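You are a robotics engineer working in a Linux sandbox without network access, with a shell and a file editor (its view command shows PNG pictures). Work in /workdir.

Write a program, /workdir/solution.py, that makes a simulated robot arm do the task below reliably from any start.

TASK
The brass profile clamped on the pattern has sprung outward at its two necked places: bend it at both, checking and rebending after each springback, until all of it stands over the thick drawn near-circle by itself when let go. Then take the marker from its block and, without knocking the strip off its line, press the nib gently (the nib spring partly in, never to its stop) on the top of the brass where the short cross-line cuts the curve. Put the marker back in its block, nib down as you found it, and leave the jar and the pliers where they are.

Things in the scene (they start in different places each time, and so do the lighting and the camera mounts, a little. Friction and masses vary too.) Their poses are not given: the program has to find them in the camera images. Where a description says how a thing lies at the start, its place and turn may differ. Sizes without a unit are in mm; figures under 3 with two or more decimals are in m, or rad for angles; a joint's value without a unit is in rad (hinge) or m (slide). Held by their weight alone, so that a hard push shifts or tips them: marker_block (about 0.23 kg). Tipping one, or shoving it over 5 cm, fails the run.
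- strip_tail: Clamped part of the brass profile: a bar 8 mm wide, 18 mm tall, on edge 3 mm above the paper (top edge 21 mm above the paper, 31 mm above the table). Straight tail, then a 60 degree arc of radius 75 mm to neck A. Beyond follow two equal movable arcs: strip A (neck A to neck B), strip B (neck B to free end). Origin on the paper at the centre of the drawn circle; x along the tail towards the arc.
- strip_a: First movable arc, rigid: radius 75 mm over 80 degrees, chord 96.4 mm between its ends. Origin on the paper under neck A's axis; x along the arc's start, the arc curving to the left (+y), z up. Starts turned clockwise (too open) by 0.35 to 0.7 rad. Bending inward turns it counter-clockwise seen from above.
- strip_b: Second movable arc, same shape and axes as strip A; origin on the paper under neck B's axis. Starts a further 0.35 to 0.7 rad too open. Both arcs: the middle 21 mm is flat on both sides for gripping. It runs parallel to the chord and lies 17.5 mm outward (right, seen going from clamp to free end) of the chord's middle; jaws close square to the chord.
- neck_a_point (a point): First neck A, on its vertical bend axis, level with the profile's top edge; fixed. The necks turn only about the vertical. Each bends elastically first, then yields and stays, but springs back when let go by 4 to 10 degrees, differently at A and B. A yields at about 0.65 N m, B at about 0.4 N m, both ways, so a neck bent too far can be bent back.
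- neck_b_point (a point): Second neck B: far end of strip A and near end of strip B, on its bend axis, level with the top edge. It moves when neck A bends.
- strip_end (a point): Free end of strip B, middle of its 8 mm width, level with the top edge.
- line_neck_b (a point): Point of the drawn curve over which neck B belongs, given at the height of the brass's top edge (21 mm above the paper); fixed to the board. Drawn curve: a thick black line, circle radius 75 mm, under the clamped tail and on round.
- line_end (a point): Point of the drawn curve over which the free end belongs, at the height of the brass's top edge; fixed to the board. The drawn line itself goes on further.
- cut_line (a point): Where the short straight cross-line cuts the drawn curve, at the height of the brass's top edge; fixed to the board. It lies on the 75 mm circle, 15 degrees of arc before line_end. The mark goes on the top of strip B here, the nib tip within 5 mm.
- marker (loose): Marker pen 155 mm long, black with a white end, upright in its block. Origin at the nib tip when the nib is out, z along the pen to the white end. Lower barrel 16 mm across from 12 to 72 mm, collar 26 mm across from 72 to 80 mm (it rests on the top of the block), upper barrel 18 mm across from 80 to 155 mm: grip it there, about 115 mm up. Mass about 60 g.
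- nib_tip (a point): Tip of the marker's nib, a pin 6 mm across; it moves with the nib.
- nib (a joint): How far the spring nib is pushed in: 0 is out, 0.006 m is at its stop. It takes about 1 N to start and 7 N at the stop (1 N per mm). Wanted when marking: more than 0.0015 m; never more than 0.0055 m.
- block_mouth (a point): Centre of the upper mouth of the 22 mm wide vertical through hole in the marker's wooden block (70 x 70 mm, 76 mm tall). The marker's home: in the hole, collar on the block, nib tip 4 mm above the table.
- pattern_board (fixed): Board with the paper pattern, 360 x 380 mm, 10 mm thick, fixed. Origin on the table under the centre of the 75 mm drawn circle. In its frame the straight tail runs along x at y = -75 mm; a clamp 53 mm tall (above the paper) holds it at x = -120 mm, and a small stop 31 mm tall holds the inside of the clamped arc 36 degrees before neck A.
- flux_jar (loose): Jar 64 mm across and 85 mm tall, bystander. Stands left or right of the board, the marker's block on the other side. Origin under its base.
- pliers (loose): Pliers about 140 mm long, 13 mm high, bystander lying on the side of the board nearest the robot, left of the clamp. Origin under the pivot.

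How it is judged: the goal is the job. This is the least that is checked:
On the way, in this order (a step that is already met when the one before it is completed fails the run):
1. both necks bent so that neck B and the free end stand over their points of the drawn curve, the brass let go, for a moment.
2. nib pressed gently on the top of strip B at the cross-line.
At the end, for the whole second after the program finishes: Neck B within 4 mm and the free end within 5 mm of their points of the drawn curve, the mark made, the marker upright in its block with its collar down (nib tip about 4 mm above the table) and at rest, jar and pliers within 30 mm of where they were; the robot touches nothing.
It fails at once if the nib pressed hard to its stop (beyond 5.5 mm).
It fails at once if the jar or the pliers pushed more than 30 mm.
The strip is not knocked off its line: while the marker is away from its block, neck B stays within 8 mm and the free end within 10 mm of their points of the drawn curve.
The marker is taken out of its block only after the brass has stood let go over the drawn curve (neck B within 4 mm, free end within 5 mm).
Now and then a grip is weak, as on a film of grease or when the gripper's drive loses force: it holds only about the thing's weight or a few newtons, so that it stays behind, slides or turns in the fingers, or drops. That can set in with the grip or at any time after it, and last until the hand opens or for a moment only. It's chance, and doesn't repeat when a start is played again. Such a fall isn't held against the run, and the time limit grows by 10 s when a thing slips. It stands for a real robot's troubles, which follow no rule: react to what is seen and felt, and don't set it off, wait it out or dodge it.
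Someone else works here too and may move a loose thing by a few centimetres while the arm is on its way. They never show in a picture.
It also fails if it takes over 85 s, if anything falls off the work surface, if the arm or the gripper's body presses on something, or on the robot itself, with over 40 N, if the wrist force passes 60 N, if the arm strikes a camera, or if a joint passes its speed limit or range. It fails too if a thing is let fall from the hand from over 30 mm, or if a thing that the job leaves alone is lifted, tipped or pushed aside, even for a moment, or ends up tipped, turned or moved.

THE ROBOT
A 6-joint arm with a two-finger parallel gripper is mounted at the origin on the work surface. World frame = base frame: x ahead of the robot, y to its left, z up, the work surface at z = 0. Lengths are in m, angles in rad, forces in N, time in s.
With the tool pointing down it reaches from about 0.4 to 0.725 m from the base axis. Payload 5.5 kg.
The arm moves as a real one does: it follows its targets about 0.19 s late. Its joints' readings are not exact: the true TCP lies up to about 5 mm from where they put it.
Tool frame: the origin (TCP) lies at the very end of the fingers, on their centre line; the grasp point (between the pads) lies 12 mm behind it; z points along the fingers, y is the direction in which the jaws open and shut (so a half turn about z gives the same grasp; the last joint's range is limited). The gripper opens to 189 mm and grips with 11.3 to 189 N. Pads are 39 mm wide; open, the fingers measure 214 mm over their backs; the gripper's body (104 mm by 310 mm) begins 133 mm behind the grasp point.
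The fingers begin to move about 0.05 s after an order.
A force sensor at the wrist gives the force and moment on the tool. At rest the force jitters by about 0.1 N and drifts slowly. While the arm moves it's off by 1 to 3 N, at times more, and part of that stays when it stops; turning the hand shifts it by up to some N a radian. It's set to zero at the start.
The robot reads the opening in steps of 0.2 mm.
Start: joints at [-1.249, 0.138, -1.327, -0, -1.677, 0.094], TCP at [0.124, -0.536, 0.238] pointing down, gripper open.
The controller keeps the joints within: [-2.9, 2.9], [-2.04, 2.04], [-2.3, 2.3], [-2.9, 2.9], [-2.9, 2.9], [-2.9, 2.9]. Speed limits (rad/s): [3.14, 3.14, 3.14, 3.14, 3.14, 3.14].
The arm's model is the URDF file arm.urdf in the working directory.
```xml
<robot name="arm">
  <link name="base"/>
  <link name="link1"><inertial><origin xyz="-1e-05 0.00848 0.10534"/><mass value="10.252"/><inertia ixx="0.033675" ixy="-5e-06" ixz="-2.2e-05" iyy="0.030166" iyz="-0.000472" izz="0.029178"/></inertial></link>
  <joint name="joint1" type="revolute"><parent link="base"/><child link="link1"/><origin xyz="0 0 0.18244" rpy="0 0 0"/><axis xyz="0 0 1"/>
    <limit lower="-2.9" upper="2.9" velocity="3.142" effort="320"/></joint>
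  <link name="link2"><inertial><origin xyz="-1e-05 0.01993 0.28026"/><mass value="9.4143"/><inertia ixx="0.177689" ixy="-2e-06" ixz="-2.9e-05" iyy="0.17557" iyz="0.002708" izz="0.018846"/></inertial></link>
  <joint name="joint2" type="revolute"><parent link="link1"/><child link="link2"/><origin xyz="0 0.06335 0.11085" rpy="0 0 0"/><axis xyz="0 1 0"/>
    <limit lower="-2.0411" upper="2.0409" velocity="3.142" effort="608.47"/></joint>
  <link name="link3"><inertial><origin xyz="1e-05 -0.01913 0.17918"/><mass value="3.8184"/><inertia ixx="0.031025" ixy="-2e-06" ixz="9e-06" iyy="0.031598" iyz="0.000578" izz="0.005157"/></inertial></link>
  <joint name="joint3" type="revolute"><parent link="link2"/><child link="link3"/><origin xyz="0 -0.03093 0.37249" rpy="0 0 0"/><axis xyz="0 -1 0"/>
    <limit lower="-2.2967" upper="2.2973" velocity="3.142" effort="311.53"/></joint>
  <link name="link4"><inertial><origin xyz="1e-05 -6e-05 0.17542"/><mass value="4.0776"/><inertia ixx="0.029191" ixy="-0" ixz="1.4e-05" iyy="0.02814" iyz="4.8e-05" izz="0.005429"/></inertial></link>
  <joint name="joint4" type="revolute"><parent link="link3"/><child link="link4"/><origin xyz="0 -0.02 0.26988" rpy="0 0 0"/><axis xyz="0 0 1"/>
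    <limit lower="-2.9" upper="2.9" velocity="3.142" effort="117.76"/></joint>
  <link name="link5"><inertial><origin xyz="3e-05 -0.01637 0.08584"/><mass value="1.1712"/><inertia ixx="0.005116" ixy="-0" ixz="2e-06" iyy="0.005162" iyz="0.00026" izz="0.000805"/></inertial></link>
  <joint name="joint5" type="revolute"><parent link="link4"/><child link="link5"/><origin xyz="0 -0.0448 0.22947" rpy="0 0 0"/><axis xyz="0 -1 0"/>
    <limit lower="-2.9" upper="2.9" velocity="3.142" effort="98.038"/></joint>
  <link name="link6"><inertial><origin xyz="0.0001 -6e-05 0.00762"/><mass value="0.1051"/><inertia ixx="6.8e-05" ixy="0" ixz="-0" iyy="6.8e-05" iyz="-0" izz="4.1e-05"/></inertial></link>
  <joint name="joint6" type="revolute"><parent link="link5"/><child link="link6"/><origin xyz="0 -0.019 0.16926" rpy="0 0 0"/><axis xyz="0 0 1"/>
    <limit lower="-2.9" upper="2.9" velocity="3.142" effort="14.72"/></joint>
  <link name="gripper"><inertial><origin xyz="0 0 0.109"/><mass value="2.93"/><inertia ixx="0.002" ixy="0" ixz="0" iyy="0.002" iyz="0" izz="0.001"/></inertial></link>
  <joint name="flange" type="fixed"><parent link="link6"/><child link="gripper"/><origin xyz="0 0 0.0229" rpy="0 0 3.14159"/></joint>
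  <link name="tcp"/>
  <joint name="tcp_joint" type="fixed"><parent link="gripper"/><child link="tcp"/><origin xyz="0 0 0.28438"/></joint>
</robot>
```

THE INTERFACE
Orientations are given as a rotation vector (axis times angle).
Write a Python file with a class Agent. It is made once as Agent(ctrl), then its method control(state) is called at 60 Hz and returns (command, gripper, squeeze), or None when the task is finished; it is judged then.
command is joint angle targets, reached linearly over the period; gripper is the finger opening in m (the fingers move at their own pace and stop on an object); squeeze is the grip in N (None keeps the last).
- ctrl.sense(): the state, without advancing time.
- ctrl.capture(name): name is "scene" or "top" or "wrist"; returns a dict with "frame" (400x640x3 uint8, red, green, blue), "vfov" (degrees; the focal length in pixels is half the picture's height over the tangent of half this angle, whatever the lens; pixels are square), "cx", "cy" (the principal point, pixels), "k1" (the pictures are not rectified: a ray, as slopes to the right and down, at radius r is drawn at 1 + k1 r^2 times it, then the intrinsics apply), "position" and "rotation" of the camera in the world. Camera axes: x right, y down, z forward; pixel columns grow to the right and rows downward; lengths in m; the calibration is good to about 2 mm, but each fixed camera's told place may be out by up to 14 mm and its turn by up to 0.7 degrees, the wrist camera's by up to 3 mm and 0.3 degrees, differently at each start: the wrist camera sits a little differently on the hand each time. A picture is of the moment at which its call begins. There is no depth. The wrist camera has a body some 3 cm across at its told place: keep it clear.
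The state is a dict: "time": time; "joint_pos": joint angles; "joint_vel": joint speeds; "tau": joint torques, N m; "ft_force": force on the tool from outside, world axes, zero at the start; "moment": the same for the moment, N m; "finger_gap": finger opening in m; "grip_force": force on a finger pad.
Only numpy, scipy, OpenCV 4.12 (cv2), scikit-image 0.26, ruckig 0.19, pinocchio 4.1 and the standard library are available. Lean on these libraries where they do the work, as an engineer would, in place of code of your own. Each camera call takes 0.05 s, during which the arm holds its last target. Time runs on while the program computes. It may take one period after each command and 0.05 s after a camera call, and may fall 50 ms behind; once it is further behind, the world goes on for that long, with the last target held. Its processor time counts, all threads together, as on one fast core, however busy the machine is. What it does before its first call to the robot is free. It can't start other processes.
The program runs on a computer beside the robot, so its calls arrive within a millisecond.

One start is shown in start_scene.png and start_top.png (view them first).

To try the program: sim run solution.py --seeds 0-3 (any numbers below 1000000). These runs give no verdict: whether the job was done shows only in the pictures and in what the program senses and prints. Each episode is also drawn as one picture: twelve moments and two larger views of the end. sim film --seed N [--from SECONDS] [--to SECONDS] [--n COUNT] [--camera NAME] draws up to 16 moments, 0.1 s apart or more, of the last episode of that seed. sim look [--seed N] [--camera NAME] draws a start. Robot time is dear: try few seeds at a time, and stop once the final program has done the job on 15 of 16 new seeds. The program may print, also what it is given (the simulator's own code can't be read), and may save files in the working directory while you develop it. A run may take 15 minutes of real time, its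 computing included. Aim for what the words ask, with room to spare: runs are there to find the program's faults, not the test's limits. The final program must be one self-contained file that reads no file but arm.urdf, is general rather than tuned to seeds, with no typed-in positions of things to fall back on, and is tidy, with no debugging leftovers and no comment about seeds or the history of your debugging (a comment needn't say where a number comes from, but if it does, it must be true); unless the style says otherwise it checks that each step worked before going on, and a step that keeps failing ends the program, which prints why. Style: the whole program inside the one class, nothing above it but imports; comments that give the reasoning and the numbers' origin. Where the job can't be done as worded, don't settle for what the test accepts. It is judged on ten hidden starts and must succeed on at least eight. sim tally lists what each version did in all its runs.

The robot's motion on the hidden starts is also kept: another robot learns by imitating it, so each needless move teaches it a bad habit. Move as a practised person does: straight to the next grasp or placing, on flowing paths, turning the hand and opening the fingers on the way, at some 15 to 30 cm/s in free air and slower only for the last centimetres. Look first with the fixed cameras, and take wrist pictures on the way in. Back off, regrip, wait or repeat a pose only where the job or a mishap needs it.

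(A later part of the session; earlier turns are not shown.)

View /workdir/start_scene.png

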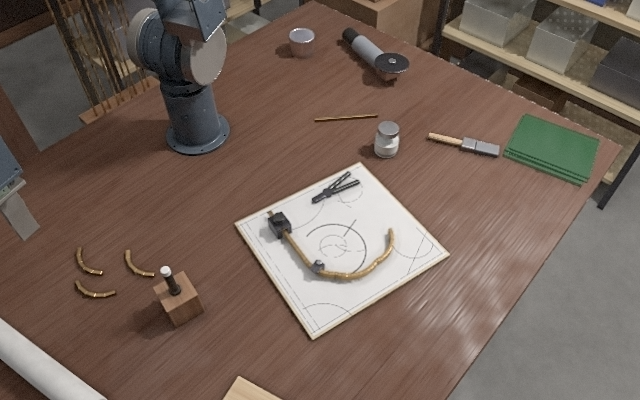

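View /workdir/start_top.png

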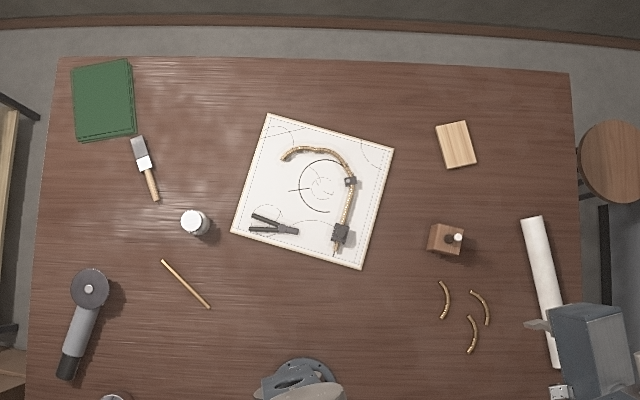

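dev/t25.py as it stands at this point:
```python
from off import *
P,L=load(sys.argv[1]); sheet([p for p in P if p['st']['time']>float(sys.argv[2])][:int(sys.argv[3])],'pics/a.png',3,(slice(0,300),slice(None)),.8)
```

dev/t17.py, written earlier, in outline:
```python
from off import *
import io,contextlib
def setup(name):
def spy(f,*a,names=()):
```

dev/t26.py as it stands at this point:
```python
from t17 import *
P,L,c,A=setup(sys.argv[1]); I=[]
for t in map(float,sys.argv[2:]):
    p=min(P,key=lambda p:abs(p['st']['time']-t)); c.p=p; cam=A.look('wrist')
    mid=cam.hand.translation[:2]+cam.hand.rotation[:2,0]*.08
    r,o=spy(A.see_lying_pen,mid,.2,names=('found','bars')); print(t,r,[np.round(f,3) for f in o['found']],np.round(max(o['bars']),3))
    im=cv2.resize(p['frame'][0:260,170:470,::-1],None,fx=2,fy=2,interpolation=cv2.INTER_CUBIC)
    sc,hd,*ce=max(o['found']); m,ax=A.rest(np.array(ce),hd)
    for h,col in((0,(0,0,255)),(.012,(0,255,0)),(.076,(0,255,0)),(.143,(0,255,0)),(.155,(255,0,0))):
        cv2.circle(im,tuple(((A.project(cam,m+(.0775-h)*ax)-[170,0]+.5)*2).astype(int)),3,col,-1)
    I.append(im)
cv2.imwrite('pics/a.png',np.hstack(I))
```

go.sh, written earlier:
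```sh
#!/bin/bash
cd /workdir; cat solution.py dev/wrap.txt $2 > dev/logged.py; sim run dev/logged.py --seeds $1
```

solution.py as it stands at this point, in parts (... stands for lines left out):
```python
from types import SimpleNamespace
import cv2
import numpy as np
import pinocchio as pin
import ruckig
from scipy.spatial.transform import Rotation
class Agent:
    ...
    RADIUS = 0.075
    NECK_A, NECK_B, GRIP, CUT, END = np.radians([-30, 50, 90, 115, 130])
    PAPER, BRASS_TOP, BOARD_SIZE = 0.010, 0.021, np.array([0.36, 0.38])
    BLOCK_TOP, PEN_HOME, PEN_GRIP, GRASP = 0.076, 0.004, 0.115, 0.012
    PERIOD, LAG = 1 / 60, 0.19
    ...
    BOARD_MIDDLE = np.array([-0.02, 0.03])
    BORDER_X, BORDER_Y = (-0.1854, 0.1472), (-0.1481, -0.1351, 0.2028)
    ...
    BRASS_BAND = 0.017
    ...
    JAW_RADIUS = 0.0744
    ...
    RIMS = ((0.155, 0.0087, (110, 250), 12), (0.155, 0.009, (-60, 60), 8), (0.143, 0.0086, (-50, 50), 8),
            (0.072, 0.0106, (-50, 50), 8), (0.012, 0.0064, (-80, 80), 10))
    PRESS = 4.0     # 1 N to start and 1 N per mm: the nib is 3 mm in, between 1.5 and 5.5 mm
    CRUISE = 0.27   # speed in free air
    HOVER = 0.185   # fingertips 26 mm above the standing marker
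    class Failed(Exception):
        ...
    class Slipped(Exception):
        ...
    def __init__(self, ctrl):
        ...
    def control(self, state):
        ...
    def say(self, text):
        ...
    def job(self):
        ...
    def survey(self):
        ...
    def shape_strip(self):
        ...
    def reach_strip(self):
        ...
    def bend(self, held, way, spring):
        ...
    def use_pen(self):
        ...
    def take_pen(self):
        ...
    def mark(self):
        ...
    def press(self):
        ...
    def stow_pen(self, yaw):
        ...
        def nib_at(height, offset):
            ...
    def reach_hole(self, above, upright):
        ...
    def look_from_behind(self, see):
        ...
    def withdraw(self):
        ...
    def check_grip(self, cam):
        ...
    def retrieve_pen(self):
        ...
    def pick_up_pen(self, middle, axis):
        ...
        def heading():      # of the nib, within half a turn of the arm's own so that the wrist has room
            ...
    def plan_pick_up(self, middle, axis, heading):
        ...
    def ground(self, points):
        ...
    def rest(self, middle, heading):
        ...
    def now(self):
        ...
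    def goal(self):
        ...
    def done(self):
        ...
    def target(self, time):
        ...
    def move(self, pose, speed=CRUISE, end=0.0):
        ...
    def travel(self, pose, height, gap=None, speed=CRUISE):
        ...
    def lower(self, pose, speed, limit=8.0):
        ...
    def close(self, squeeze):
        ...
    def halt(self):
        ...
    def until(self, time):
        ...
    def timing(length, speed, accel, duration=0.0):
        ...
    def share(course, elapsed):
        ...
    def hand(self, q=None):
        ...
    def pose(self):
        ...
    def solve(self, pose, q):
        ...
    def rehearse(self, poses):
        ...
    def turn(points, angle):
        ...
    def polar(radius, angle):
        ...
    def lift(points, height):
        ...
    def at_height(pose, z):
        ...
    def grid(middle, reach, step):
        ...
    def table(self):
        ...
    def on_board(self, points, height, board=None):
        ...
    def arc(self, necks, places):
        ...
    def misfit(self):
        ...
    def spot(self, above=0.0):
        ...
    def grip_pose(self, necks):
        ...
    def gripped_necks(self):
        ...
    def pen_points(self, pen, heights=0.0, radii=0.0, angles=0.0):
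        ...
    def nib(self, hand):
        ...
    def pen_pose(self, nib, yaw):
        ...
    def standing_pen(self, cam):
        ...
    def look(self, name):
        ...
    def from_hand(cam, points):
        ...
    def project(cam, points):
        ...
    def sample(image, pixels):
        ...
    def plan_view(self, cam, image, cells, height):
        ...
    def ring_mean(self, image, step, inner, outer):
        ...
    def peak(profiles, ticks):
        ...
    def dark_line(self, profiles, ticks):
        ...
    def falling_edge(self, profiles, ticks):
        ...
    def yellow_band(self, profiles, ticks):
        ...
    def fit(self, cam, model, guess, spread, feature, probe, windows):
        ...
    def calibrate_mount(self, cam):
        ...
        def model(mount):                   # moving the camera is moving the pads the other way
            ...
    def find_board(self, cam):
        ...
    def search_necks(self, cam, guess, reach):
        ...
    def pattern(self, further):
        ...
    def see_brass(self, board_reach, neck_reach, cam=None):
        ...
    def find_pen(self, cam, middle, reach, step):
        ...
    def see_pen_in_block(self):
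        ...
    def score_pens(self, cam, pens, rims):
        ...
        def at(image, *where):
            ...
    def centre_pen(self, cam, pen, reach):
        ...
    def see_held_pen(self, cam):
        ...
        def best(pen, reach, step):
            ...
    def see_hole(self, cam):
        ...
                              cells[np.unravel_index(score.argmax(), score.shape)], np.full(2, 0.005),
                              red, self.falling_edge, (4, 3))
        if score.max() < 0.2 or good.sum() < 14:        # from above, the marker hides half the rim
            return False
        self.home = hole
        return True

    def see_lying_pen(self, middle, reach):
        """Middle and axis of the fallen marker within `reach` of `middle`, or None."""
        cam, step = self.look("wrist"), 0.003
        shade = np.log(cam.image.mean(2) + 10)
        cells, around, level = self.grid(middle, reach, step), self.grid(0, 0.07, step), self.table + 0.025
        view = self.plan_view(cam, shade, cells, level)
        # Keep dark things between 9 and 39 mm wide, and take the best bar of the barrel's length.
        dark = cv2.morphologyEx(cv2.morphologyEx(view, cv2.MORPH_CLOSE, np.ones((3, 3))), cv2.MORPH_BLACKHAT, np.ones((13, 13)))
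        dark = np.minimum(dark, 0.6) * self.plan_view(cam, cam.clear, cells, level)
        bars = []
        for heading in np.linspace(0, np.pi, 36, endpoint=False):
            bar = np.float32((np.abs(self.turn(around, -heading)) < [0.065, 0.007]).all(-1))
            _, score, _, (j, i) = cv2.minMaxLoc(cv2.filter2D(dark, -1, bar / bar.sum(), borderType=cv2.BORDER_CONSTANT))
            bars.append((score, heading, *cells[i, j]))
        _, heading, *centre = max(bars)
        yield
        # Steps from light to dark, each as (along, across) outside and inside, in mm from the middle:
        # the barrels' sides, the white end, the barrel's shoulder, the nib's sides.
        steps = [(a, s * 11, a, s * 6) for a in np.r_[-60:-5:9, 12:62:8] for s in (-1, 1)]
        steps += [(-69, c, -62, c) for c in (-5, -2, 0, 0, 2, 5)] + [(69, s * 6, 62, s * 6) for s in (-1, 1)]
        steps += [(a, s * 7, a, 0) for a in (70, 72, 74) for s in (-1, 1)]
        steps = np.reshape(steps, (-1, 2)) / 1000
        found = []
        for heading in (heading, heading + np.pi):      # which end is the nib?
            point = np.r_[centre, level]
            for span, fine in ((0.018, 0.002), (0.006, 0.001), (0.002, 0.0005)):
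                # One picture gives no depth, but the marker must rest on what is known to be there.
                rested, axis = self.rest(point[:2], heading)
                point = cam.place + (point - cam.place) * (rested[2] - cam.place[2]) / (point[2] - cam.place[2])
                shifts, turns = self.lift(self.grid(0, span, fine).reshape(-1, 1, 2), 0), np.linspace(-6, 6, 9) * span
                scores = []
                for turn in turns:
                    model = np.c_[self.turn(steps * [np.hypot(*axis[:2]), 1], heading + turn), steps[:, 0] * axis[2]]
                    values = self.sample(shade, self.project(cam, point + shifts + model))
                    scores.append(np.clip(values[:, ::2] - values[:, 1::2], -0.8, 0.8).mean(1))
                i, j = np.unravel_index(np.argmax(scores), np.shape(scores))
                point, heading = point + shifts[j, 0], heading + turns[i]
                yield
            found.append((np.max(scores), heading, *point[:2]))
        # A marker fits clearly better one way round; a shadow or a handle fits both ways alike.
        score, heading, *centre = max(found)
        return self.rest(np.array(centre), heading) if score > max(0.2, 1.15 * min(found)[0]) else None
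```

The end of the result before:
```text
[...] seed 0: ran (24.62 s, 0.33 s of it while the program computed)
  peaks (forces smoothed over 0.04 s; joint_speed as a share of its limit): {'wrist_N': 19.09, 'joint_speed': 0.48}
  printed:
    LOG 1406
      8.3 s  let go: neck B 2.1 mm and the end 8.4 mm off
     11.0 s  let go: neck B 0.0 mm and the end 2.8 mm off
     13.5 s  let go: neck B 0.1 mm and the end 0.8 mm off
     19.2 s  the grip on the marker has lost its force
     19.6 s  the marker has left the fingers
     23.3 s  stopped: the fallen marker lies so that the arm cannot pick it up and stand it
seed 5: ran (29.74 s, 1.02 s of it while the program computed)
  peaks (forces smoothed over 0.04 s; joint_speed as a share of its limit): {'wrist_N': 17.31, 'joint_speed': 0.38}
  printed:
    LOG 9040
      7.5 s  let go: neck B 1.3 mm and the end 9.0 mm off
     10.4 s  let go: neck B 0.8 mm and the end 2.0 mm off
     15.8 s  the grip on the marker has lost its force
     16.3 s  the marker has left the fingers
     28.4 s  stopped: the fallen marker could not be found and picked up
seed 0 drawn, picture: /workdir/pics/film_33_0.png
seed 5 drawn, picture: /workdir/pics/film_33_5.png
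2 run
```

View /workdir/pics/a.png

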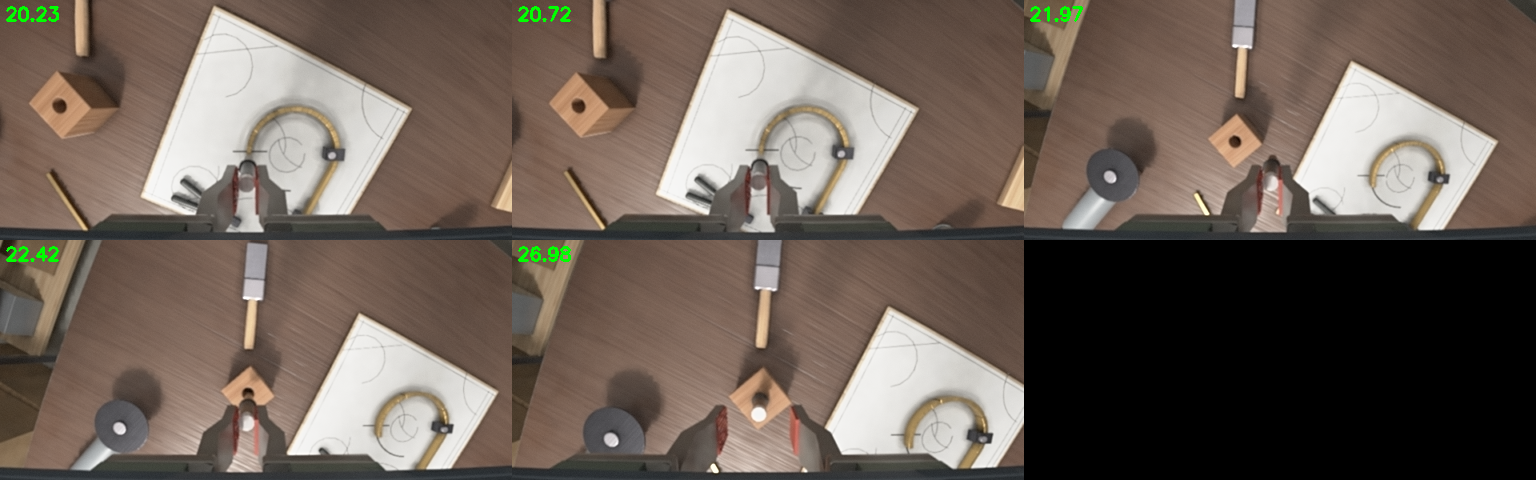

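```bash
cd /workdir && python dev/t25.py 1406 19.5 6; cp pics/a.png pics/b.png; python dev/t25.py 9040 16.3 15
```

View /workdir/pics/b.png

View /workdir/pics/a.png

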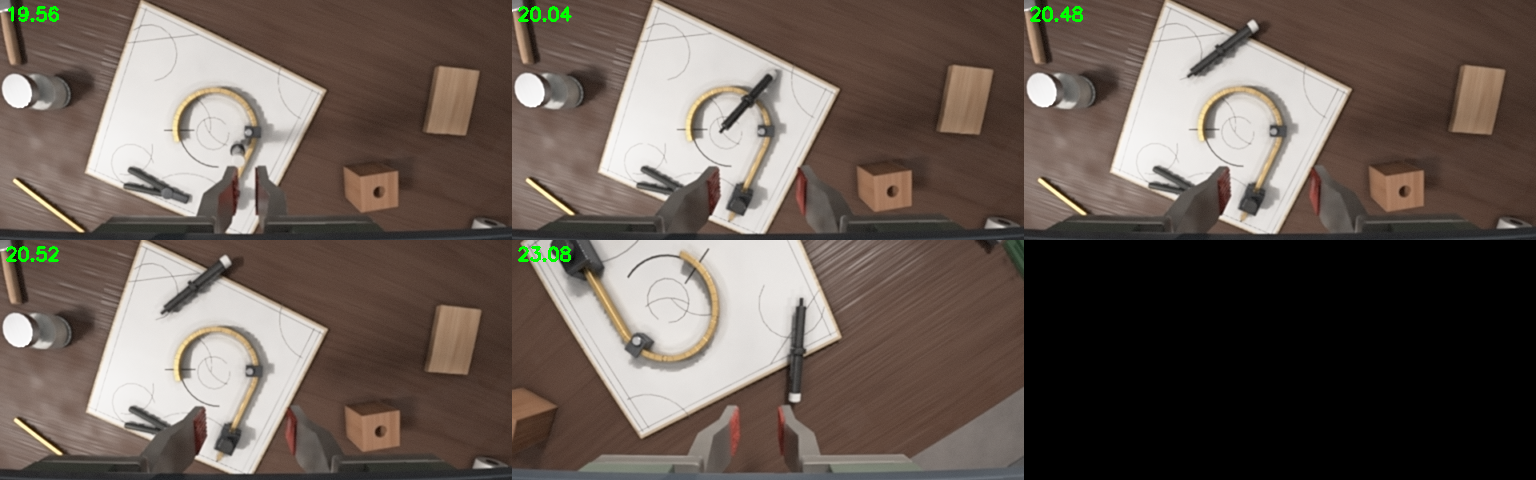

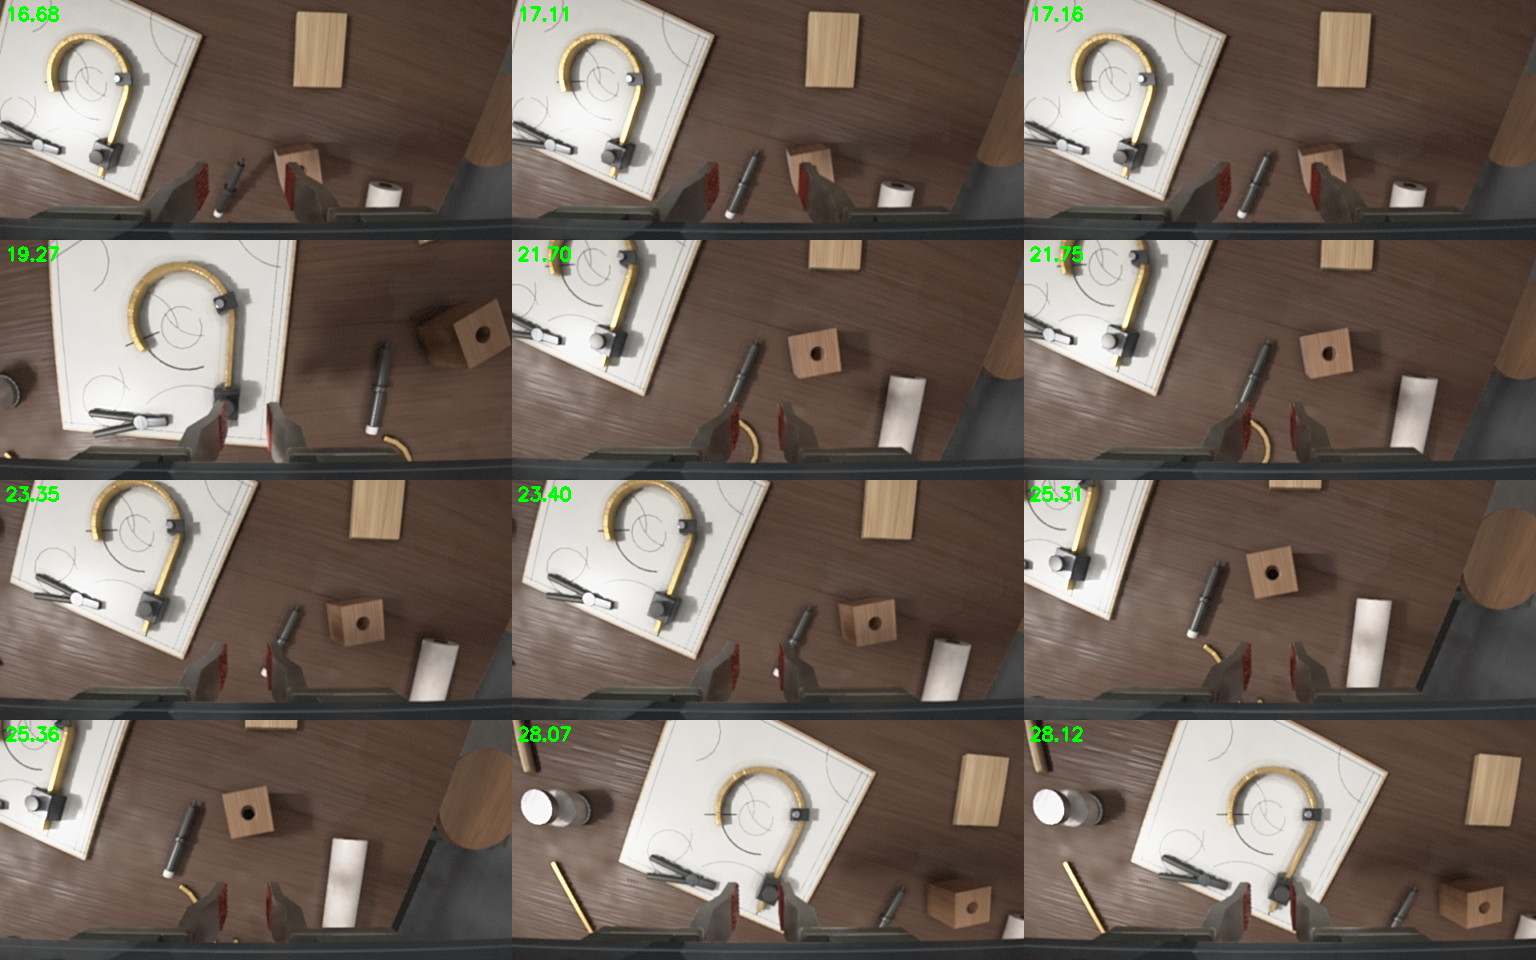

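```bash
cd /workdir && cp dev/logs/9040.pkl dev/logs/tab5.pkl; cp dev/logs/1406.pkl dev/logs/edg0.pkl; cp dev/logs/4547.pkl dev/logs/pli3.pkl; for n in 1406 9040 2377 4547; do cp dev/old/$n.pkl dev/logs/o$n.pkl; done; dev/go.sh 6 dev/h_drop.txt
```

```text
seed 6: ran (37.12 s, 1.13 s of it while the program computed)
  peaks (forces smoothed over 0.04 s; joint_speed as a share of its limit): {'wrist_N': 16.1, 'joint_speed': 0.65}
  printed:
    LOG 2377
      8.3 s  let go: neck B 2.3 mm and the end 9.4 mm off
     11.2 s  let go: neck B 0.6 mm and the end 1.6 mm off
     19.5 s  marked with 3.8 N
     20.7 s  the grip on the marker has lost its force
     21.2 s  the marker has left the fingers
     35.8 s  stopped: the fallen marker could not be found and picked up
seed 6 drawn, picture: /workdir/pics/film_34_6.png
1 run
```

```bash
cd /workdir && cp dev/logs/2377.pkl dev/logs/new6.pkl; python dev/t25.py 2377 21 15
```

View /workdir/pics/a.png

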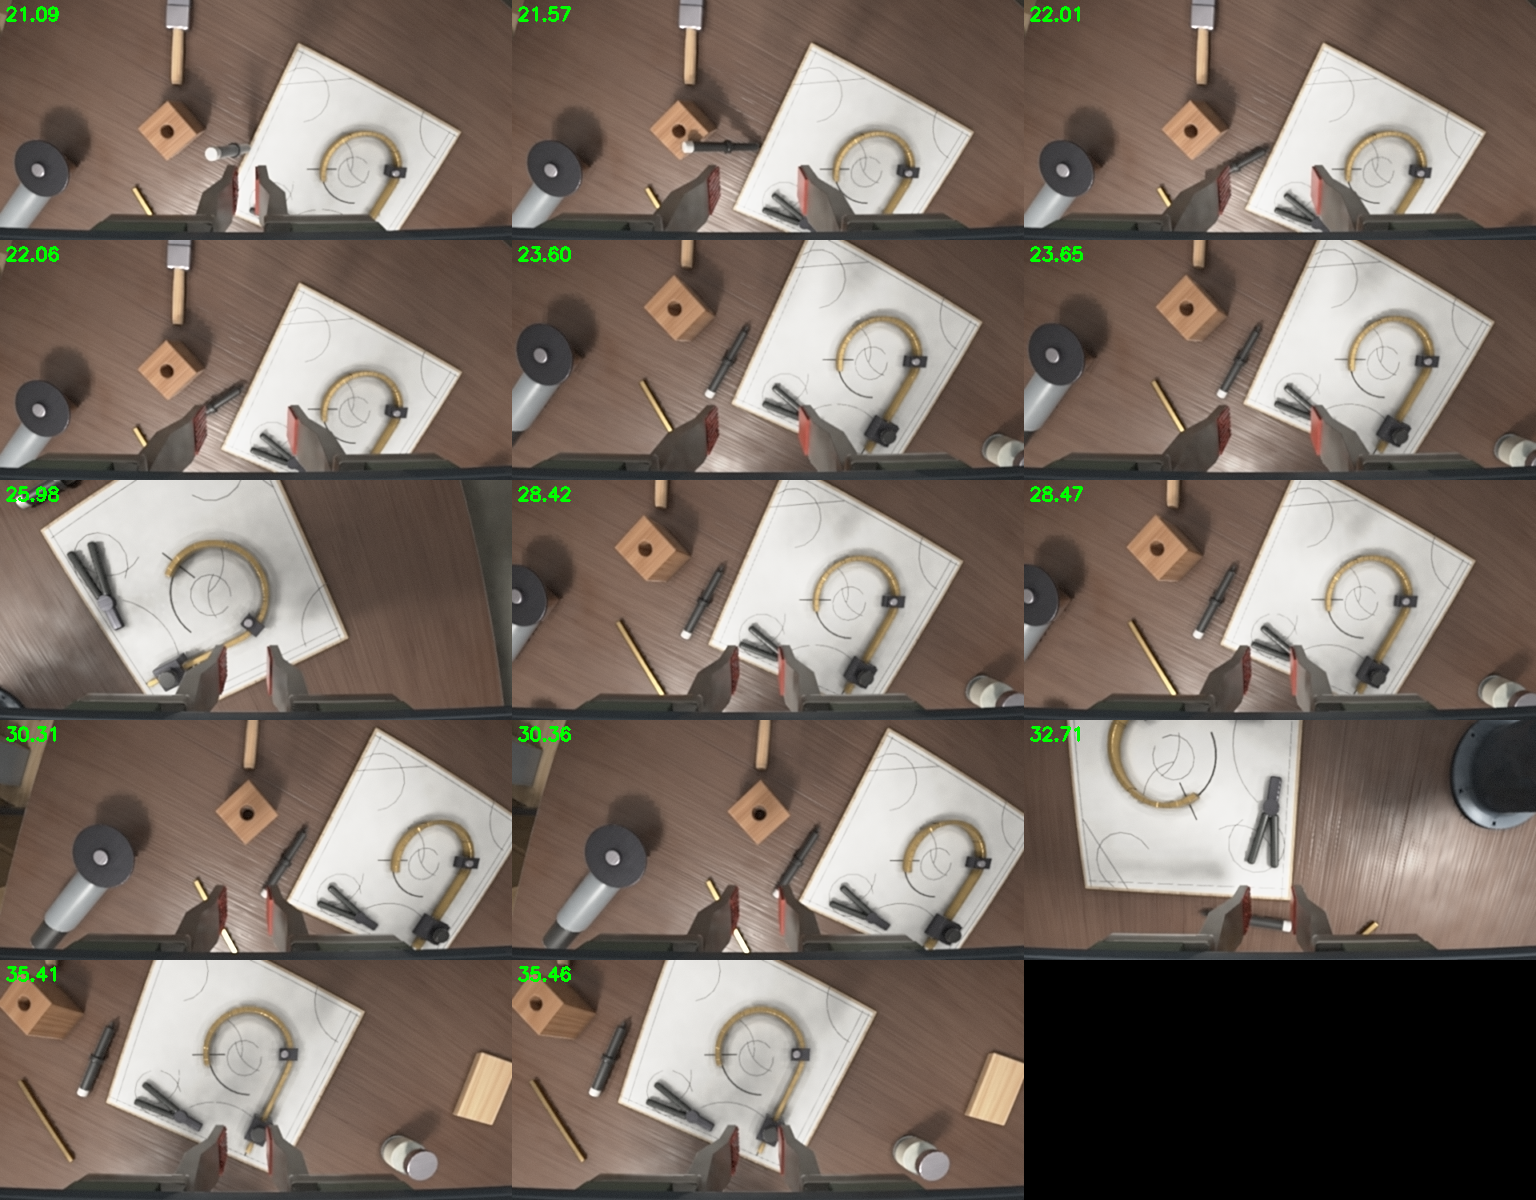

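```bash
cd /workdir && python - <<'E'
s=open('solution.py').read()
i=s.index('    def see_lying_pen(')
s=s[:i]+'''    def see_lying_pen(self, cam, middle, reach):
        """Middle and axis of the fallen marker within `reach` of `middle`, or None."""
        # In this mix of red and blue, paper, wood and brass are all brighter than the black barrel.
        shade = np.log(np.maximum(3 * cam.image[..., 0] - 2 * cam.image[..., 2], 0) + 20)
        step, level = 0.003, self.table + 0.02
        cells, around = self.grid(middle, reach, step), self.grid(0, 0.07, step)
        view = cv2.morphologyEx(self.plan_view(cam, shade, cells, level), cv2.MORPH_CLOSE, np.ones((3, 3)))
        dark = np.minimum(cv2.morphologyEx(view, cv2.MORPH_BLACKHAT, np.ones((13, 13))), 0.5)   # 9 to 39 mm wide
        dark *= self.plan_view(cam, cam.clear, cells, level)
        headings = np.linspace(0, np.pi, 36, endpoint=False)
        bars = [np.float32((np.abs(self.turn(around, -heading)) < [0.065, 0.007]).all(-1)) for heading in headings]
        bars = np.array([cv2.filter2D(dark, -1, bar / bar.sum(), borderType=cv2.BORDER_CONSTANT) for bar in bars])
        found = []
        for _ in range(4):                  # the pliers and some shadows make dark bars too
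            k, i, j = np.unravel_index(bars.argmax(), bars.shape)
            bars[:, np.linalg.norm(cells - cells[i, j], axis=-1) < 0.04] = 0
            for heading in (headings[k], headings[k] + np.pi):      # which end is the nib?
                found.append(self.fit_lying_pen(cam, shade, np.r_[cells[i, j], level], heading))
                yield
        score, heading, *centre = max(found)
        return self.rest(np.array(centre), heading) if score > 0.2 else None

    def fit_lying_pen(self, cam, shade, point, heading):
        """Refine a lying marker's middle and heading; returns its score, heading and x, y."""
        # Steps from light to dark, each as (along, across) outside and inside, in mm from the middle.
        sides = [(a, s * 11, a, s * 6) for a in np.r_[-60:-5:9, 12:62:8] for s in (-1, 1)]
        nib = [(69, s * 6, 62, s * 6) for s in (-1, 1)] + [(a, s * 7, a, 0) for a in (70, 72, 74) for s in (-1, 1)]
        white = [(a, c, a + 9, c) for a in (-73, -69) for c in (-4, 0, 4)]
        steps = np.reshape(sides + nib + white, (-1, 2)) / 1000
        blue = np.log(cam.image[..., 2] + 20)
        for span, fine in ((0.018, 0.002), (0.006, 0.001), (0.002, 0.0005)):
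            # One picture gives no depth, but the marker must rest on what is known to be there.
            rested, axis = self.rest(point[:2], heading)
            point = cam.place + (point - cam.place) * (rested[2] - cam.place[2]) / (point[2] - cam.place[2])
            shifts, turns = self.lift(self.grid(0, span, fine).reshape(-1, 1, 2), 0), np.linspace(-6, 6, 9) * span
            models = np.array([np.c_[self.turn(steps * [np.hypot(*axis[:2]), 1], heading + turn), steps[:, 0] * axis[2]]
                               for turn in turns])
            pixels = self.project(cam, point + shifts[:, None] + models)
            outline, end = (np.clip(values[..., ::2] - values[..., 1::2], -0.8, 0.8).mean(-1) for values in (
                self.sample(shade, pixels[:, :, :-2 * len(white)]), self.sample(blue, pixels[:, :, -2 * len(white):])))
            scores = outline * np.maximum(end, 0) / 0.8
            i, j = np.unravel_index(scores.argmax(), scores.shape)
            point, heading = point + shifts[i, 0], heading + turns[j]
        return scores.max(), heading, *point[:2]
'''
open('solution.py','w').write(s)
E
cat > dev/t26.py <<'E'
from t17 import *
I=[]
for name,t0 in (('tab5',17),('new6',23),('pli3',18),('edg0',20.5),('o1406',-1),('o9040',-1),('o2377',-1),('o4547',-1),('3590',-1),('7305',-1)):
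  P,L,c,A=setup(name); last=-9
  for p in ([p for p in P if p['st']['time']>t0] if t0>0 else P[-1:]):
    t=p['st']['time']
    if t-last<.2: continue
    last=t; c.p=p; cam=A.look('wrist')
    mid=cam.hand.translation[:2]+cam.hand.rotation[:2,0]*.08; t1=time.process_time()
    r,o=spy(A.see_lying_pen,cam,mid,.3,names=('found',)); sc,hd,*ce=max(o['found']); 
    print(name,'%.1f'%t,np.round([sc,hd,*ce],3),np.round([f[0] for f in o['found']],2),'%.2f s'%(time.process_time()-t1))
    im=p['frame'][:270,:,::-1].copy(); m,ax=A.rest(np.array(ce),hd)
    for h,col in((0,(0,0,255)),(.076,(0,255,0)),(.155,(255,0,0))):
        cv2.circle(im,tuple(A.project(cam,m+(.0775-h)*ax).astype(int)),3,col,-1)
    cv2.putText(im,'%s %.1f %.2f'%(name,t,sc),(5,25),0,.8,(0,255,0),2)
    I.append(cv2.resize(im,None,fx=.62,fy=.62,interpolation=cv2.INTER_AREA))
while len(I)%4: I.append(I[0]*0)
cv2.imwrite('pics/a.png',np.vstack([np.hstack(I[i:i+4]) for i in range(0,len(I),4)]))
E
python dev/t26.py
```

View /workdir/pics/a.png

```text
tab5 17.1 [ 0.2    6.1    0.398 -0.328] [0.09 0.2  0.01 0.03 0.09 0.08 0.02 0.05] 1.62 s
tab5 19.3 [0.412 1.363 0.392 0.093] [0.03 0.31 0.18 0.21 0.41 0.32 0.07 0.15] 2.11 s
tab5 21.7 [ 0.239  6.106  0.436 -0.118] [0.02 0.24 0.03 0.09 0.12 0.02 0.07 0.03] 1.48 s
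tab5 23.4 [ 0.164  3.     0.505 -0.1  ] [0.16 0.1  0.02 0.03 0.03 0.06 0.02 0.15] 1.40 s
tab5 25.3 [ 0.25   6.046  0.402 -0.328] [0.14 0.25 0.06 0.07 0.03 0.04 0.05 0.09] 1.28 s
tab5 28.1 [0.393 4.529 0.392 0.101] [0.38 0.39 0.09 0.03 0.34 0.06 0.01 0.04] 1.28 s
new6 23.6 [0.373 6.232 0.383 0.289] [0.09 0.37 0.04 0.02 0.03 0.05 0.02 0.01] 1.19 s
new6 26.0 [0.342 4.622 0.38  0.124] [0.28 0.34 0.12 0.16 0.04 0.03 0.07 0.03] 1.11 s
new6 28.4 [ 0.362 -0.057  0.382  0.289] [0.36 0.09 0.08 0.06 0.04 0.05 0.04 0.01] 1.19 s
new6 30.3 [0.459 1.646 0.355 0.121] [0.09 0.32 0.42 0.34 0.46 0.4  0.02 0.04] 1.26 s
new6 32.7 [0.353 4.469 0.37  0.125] [0.32 0.35 0.08 0.01 0.   0.05 0.05 0.03] 1.18 s
new6 35.4 [0.3   4.505 0.37  0.125] [0.21 0.09 0.23 0.3  0.03 0.08 0.07 0.01] 1.43 s
pli3 18.6 [0.142 1.291 0.36  0.161] [0.06 0.12 0.02 0.1  0.14 0.04 0.06 0.04] 1.97 s
pli3 19.9 [0.185 4.501 0.349 0.118] [0.15 0.18 0.18 0.12 0.05 0.04 0.09 0.07] 1.32 s
pli3 21.6 [0.563 1.33  0.348 0.112] [0.13 0.07 0.56 0.22 0.49 0.45 0.03 0.05] 1.32 s
pli3 24.2 [0.34  4.495 0.348 0.115] [0.27 0.34 0.22 0.19 0.06 0.06 0.06 0.05] 1.45 s
pli3 26.9 [0.544 1.33  0.347 0.11 ] [0.27 0.33 0.54 0.23 0.04 0.17 0.07 0.15] 1.51 s
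pli3 29.8 [0.516 1.321 0.347 0.114] [0.16 0.15 0.52 0.21 0.07 0.04 0.03 0.24] 1.44 s
pli3 31.5 [0.541 1.33  0.347 0.112] [0.17 0.11 0.54 0.22 0.46 0.42 0.03 0.04] 1.41 s
edg0 20.5 [0.542 2.548 0.625 0.097] [0.54 0.26 0.1  0.13 0.05 0.17 0.02 0.31] 1.45 s
edg0 23.1 [0.544 2.534 0.662 0.14 ] [0.54 0.24 0.28 0.05 0.08 0.23 0.   0.03] 1.48 s
o1406 20.6 [0.372 1.306 0.363 0.097] [0.15 0.16 0.35 0.06 0.12 0.16 0.37 0.29] 1.63 s
o9040 25.6 [0.326 4.854 0.374 0.113] [0.23 0.17 0.14 0.25 0.26 0.33 0.06 0.12] 1.36 s
o2377 22.9 [0.302 1.357 0.369 0.119] [0.3  0.29 0.15 0.02 0.02 0.02 0.03 0.01] 1.52 s
o4547 23.4 [0.424 3.62  0.514 0.476] [0.02 0.42 0.23 0.16 0.36 0.03 0.34 0.15] 1.23 s
3590 31.8 [0.115 0.286 0.573 0.438] [ 0.03  0.02  0.12  0.03  0.08 -0.    0.    0.01] 0.98 s
7305 27.0 [ 0.098  6.223  0.515 -0.4  ] [0.02 0.01 0.   0.01 0.02 0.1  0.01 0.03] 1.39 s
```

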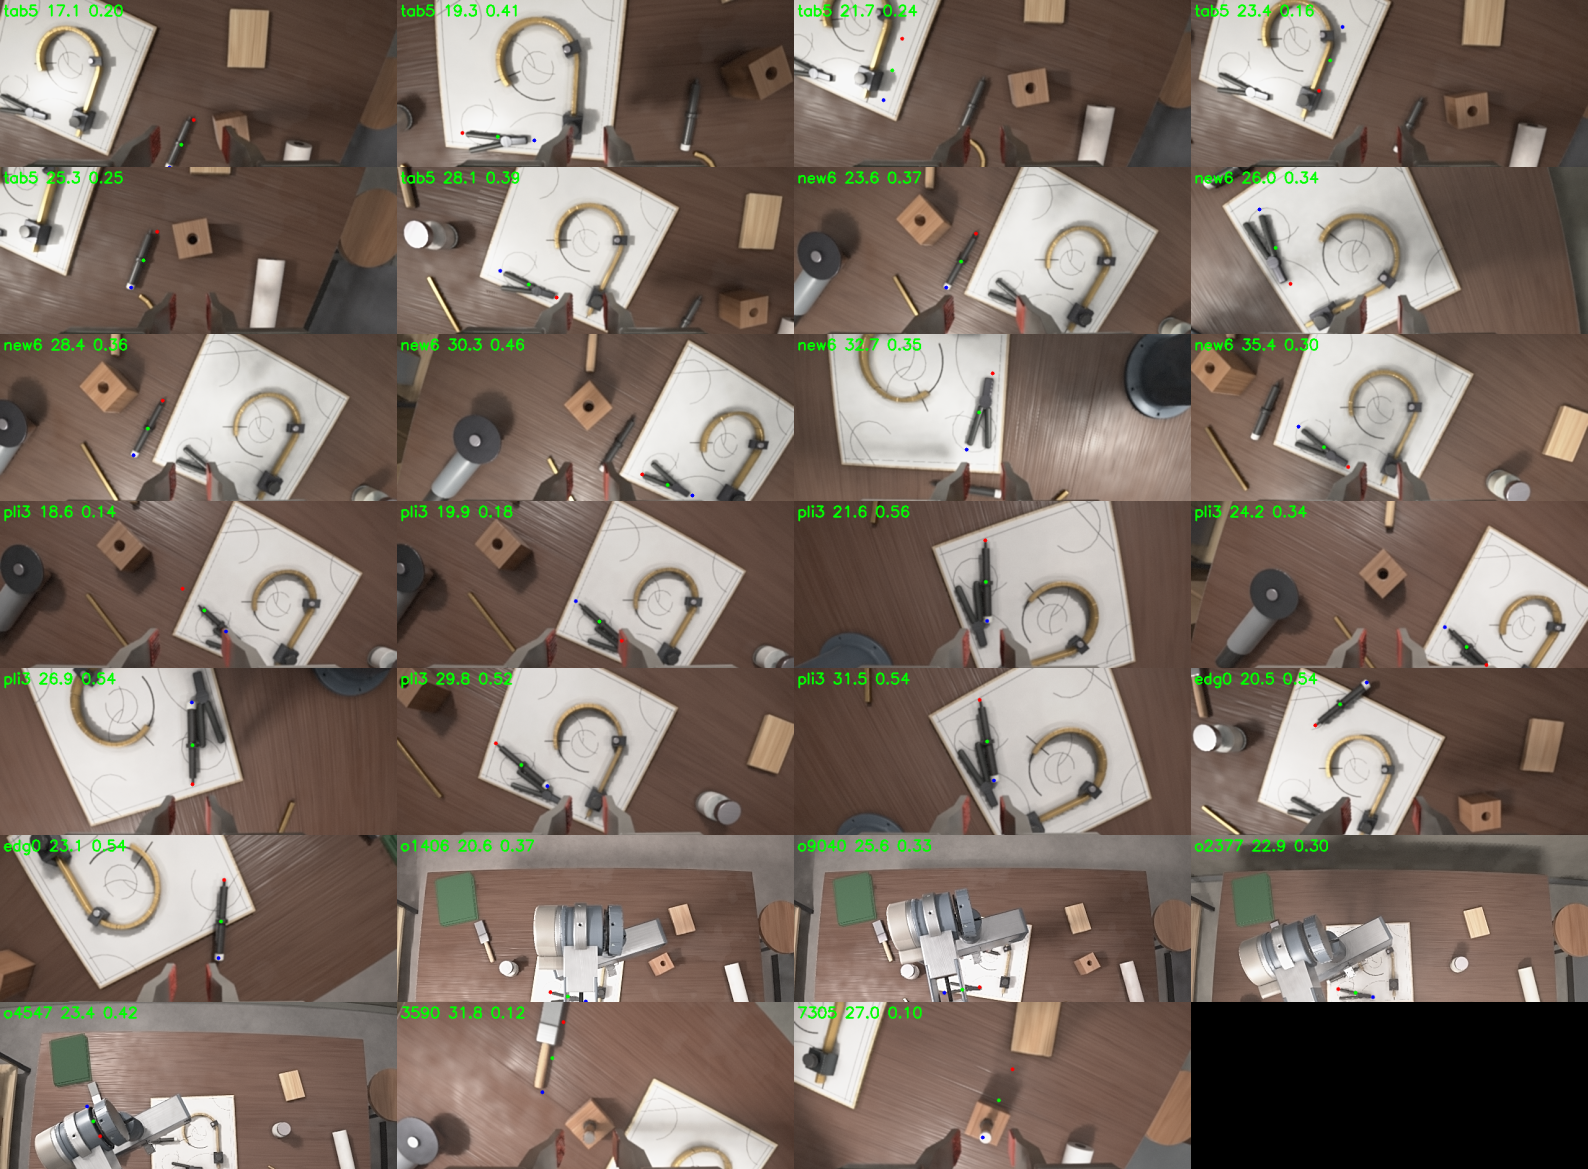

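```bash
cd /workdir && python - <<'E'
s=open('solution.py').read()
def rep(a,b):
    global s
    assert s.count(a)==1,(s.count(a),a); s=s.replace(a,b)
rep('''((0.018, 0.002), (0.006, 0.001), (0.002, 0.0005)):
            # One''','''((0.018, 0.003), (0.006, 0.0015), (0.002, 0.0005)):
            # One''')
rep('''            outline, end = (np.clip(values[..., ::2] - values[..., 1::2], -0.8, 0.8).mean(-1) for values in (
                self.sample(shade, pixels[:, :, :-2 * len(white)]), self.sample(blue, pixels[:, :, -2 * len(white):])))
            scores = outline * np.maximum(end, 0) / 0.8
''','''            rise = [values[..., ::2] - values[..., 1::2] for values in (self.sample(shade, pixels), self.sample(blue, pixels))]
            # Each step counts for at most 1, or anything on the white paper would win by contrast.
            rise = np.tanh(np.concatenate([rise[0][..., :-len(white)], rise[1][..., -len(white):] / 2], -1) / 0.35)
            parts = np.split(rise, [7, 14, 21, 28, 36], -1)
            scores = np.prod([np.maximum(part.mean(-1), 0.02) for part in parts], 0) ** (1 / 6)
''')
rep('''        sides = [(a, s * 11, a, s * 6) for a in np.r_[-60:-5:9, 12:62:8] for s in (-1, 1)]''','''        sides = [(a, s * 11, a, s * 6) for s in (-1, 1) for a in np.r_[-60:-5:9, 12:62:8]]''')
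open('solution.py','w').write(s)
s=open('dev/t26.py').read()
s=s.replace("P[-1:]","[p for p in P if p['name']=='wrist'][-1:]")
open('dev/t26.py','w').write(s)
E
python dev/t26.py
```

View /workdir/pics/a.png

```text
tab5 17.1 [ 0.534  2.97   0.413 -0.329] [0.53 0.52 0.28 0.28 0.46 0.16 0.23 0.19] 1.08 s
tab5 19.3 [ 0.734  6.142  0.449 -0.092] [0.54 0.73 0.58 0.62 0.64 0.51 0.44 0.39] 1.07 s
tab5 21.7 [ 0.685  6.094  0.436 -0.117] [0.16 0.69 0.41 0.2  0.52 0.17 0.46 0.37] 1.10 s
tab5 23.4 [ 0.605  6.103  0.436 -0.103] [0.55 0.35 0.44 0.45 0.24 0.21 0.24 0.61] 1.06 s
tab5 25.3 [ 0.6    6.043  0.403 -0.328] [0.58 0.6  0.32 0.38 0.37 0.28 0.49 0.52] 1.03 s
tab5 28.1 [0.71  1.354 0.391 0.093] [0.71 0.69 0.32 0.5  0.51 0.36 0.12 0.17] 0.99 s
new6 23.6 [0.777 6.226 0.382 0.289] [0.55 0.78 0.36 0.36 0.43 0.28 0.28 0.12] 1.16 s
new6 26.0 [0.629 1.411 0.379 0.119] [0.63 0.59 0.44 0.34 0.5  0.32 0.31 0.37] 1.19 s
new6 28.4 [ 0.77  -0.057  0.381  0.289] [0.77 0.55 0.48 0.39 0.34 0.22 0.32 0.13] 1.10 s
new6 30.3 [0.774 1.652 0.354 0.121] [0.49 0.69 0.76 0.69 0.77 0.71 0.24 0.36] 1.16 s
new6 32.7 [0.691 4.469 0.37  0.127] [0.68 0.69 0.28 0.6  0.38 0.23 0.27 0.31] 1.13 s
new6 35.4 [0.626 1.333 0.369 0.117] [0.55 0.57 0.63 0.61 0.53 0.27 0.35 0.32] 1.09 s
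pli3 18.6 [0.355 4.477 0.36  0.158] [0.34 0.28 0.25 0.35 0.33 0.36 0.2  0.2 ] 0.94 s
pli3 19.9 [0.613 1.291 0.345 0.111] [0.61 0.59 0.45 0.39 0.28 0.37 0.19 0.23] 0.86 s
pli3 21.6 [0.819 1.315 0.347 0.112] [0.49 0.39 0.82 0.57 0.78 0.72 0.28 0.38] 0.88 s
pli3 24.2 [0.715 4.471 0.349 0.113] [0.63 0.72 0.35 0.49 0.28 0.23 0.25 0.37] 0.94 s
pli3 26.9 [0.805 1.315 0.347 0.112] [0.42 0.66 0.81 0.52 0.33 0.52 0.43 0.62] 0.93 s
pli3 29.8 [0.772 1.303 0.346 0.115] [0.44 0.41 0.77 0.57 0.24 0.37 0.38 0.56] 0.94 s
pli3 31.5 [0.816 1.324 0.347 0.112] [0.44 0.41 0.82 0.52 0.74 0.69 0.27 0.4 ] 1.22 s
edg0 20.5 [0.83  2.542 0.624 0.098] [0.83 0.64 0.5  0.46 0.35 0.54 0.39 0.63] 1.10 s
edg0 23.1 [0.782 2.537 0.663 0.141] [0.78 0.58 0.52 0.4  0.28 0.51 0.1  0.12] 1.18 s
o1406 20.5 [ 0.815  4.724  0.488 -0.027] [0.66 0.81 0.4  0.53 0.3  0.21 0.54 0.49] 1.23 s
o9040 25.5 [0.877 4.478 0.545 0.015] [0.69 0.88 0.45 0.38 0.38 0.55 0.25 0.29] 1.26 s
o2377 22.8 [0.801 5.173 0.447 0.178] [0.54 0.8  0.57 0.42 0.32 0.46 0.49 0.49] 1.18 s
o4547 23.3 [0.793 1.658 0.427 0.173] [0.79 0.5  0.32 0.5  0.4  0.35 0.28 0.29] 1.19 s
3590 31.8 [0.545 0.295 0.573 0.439] [0.36 0.38 0.55 0.42 0.27 0.32 0.11 0.12] 1.10 s
7305 27.0 [ 0.187  6.154  0.514 -0.401] [0.17 0.15 0.11 0.13 0.16 0.19 0.1  0.12] 1.18 s
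```

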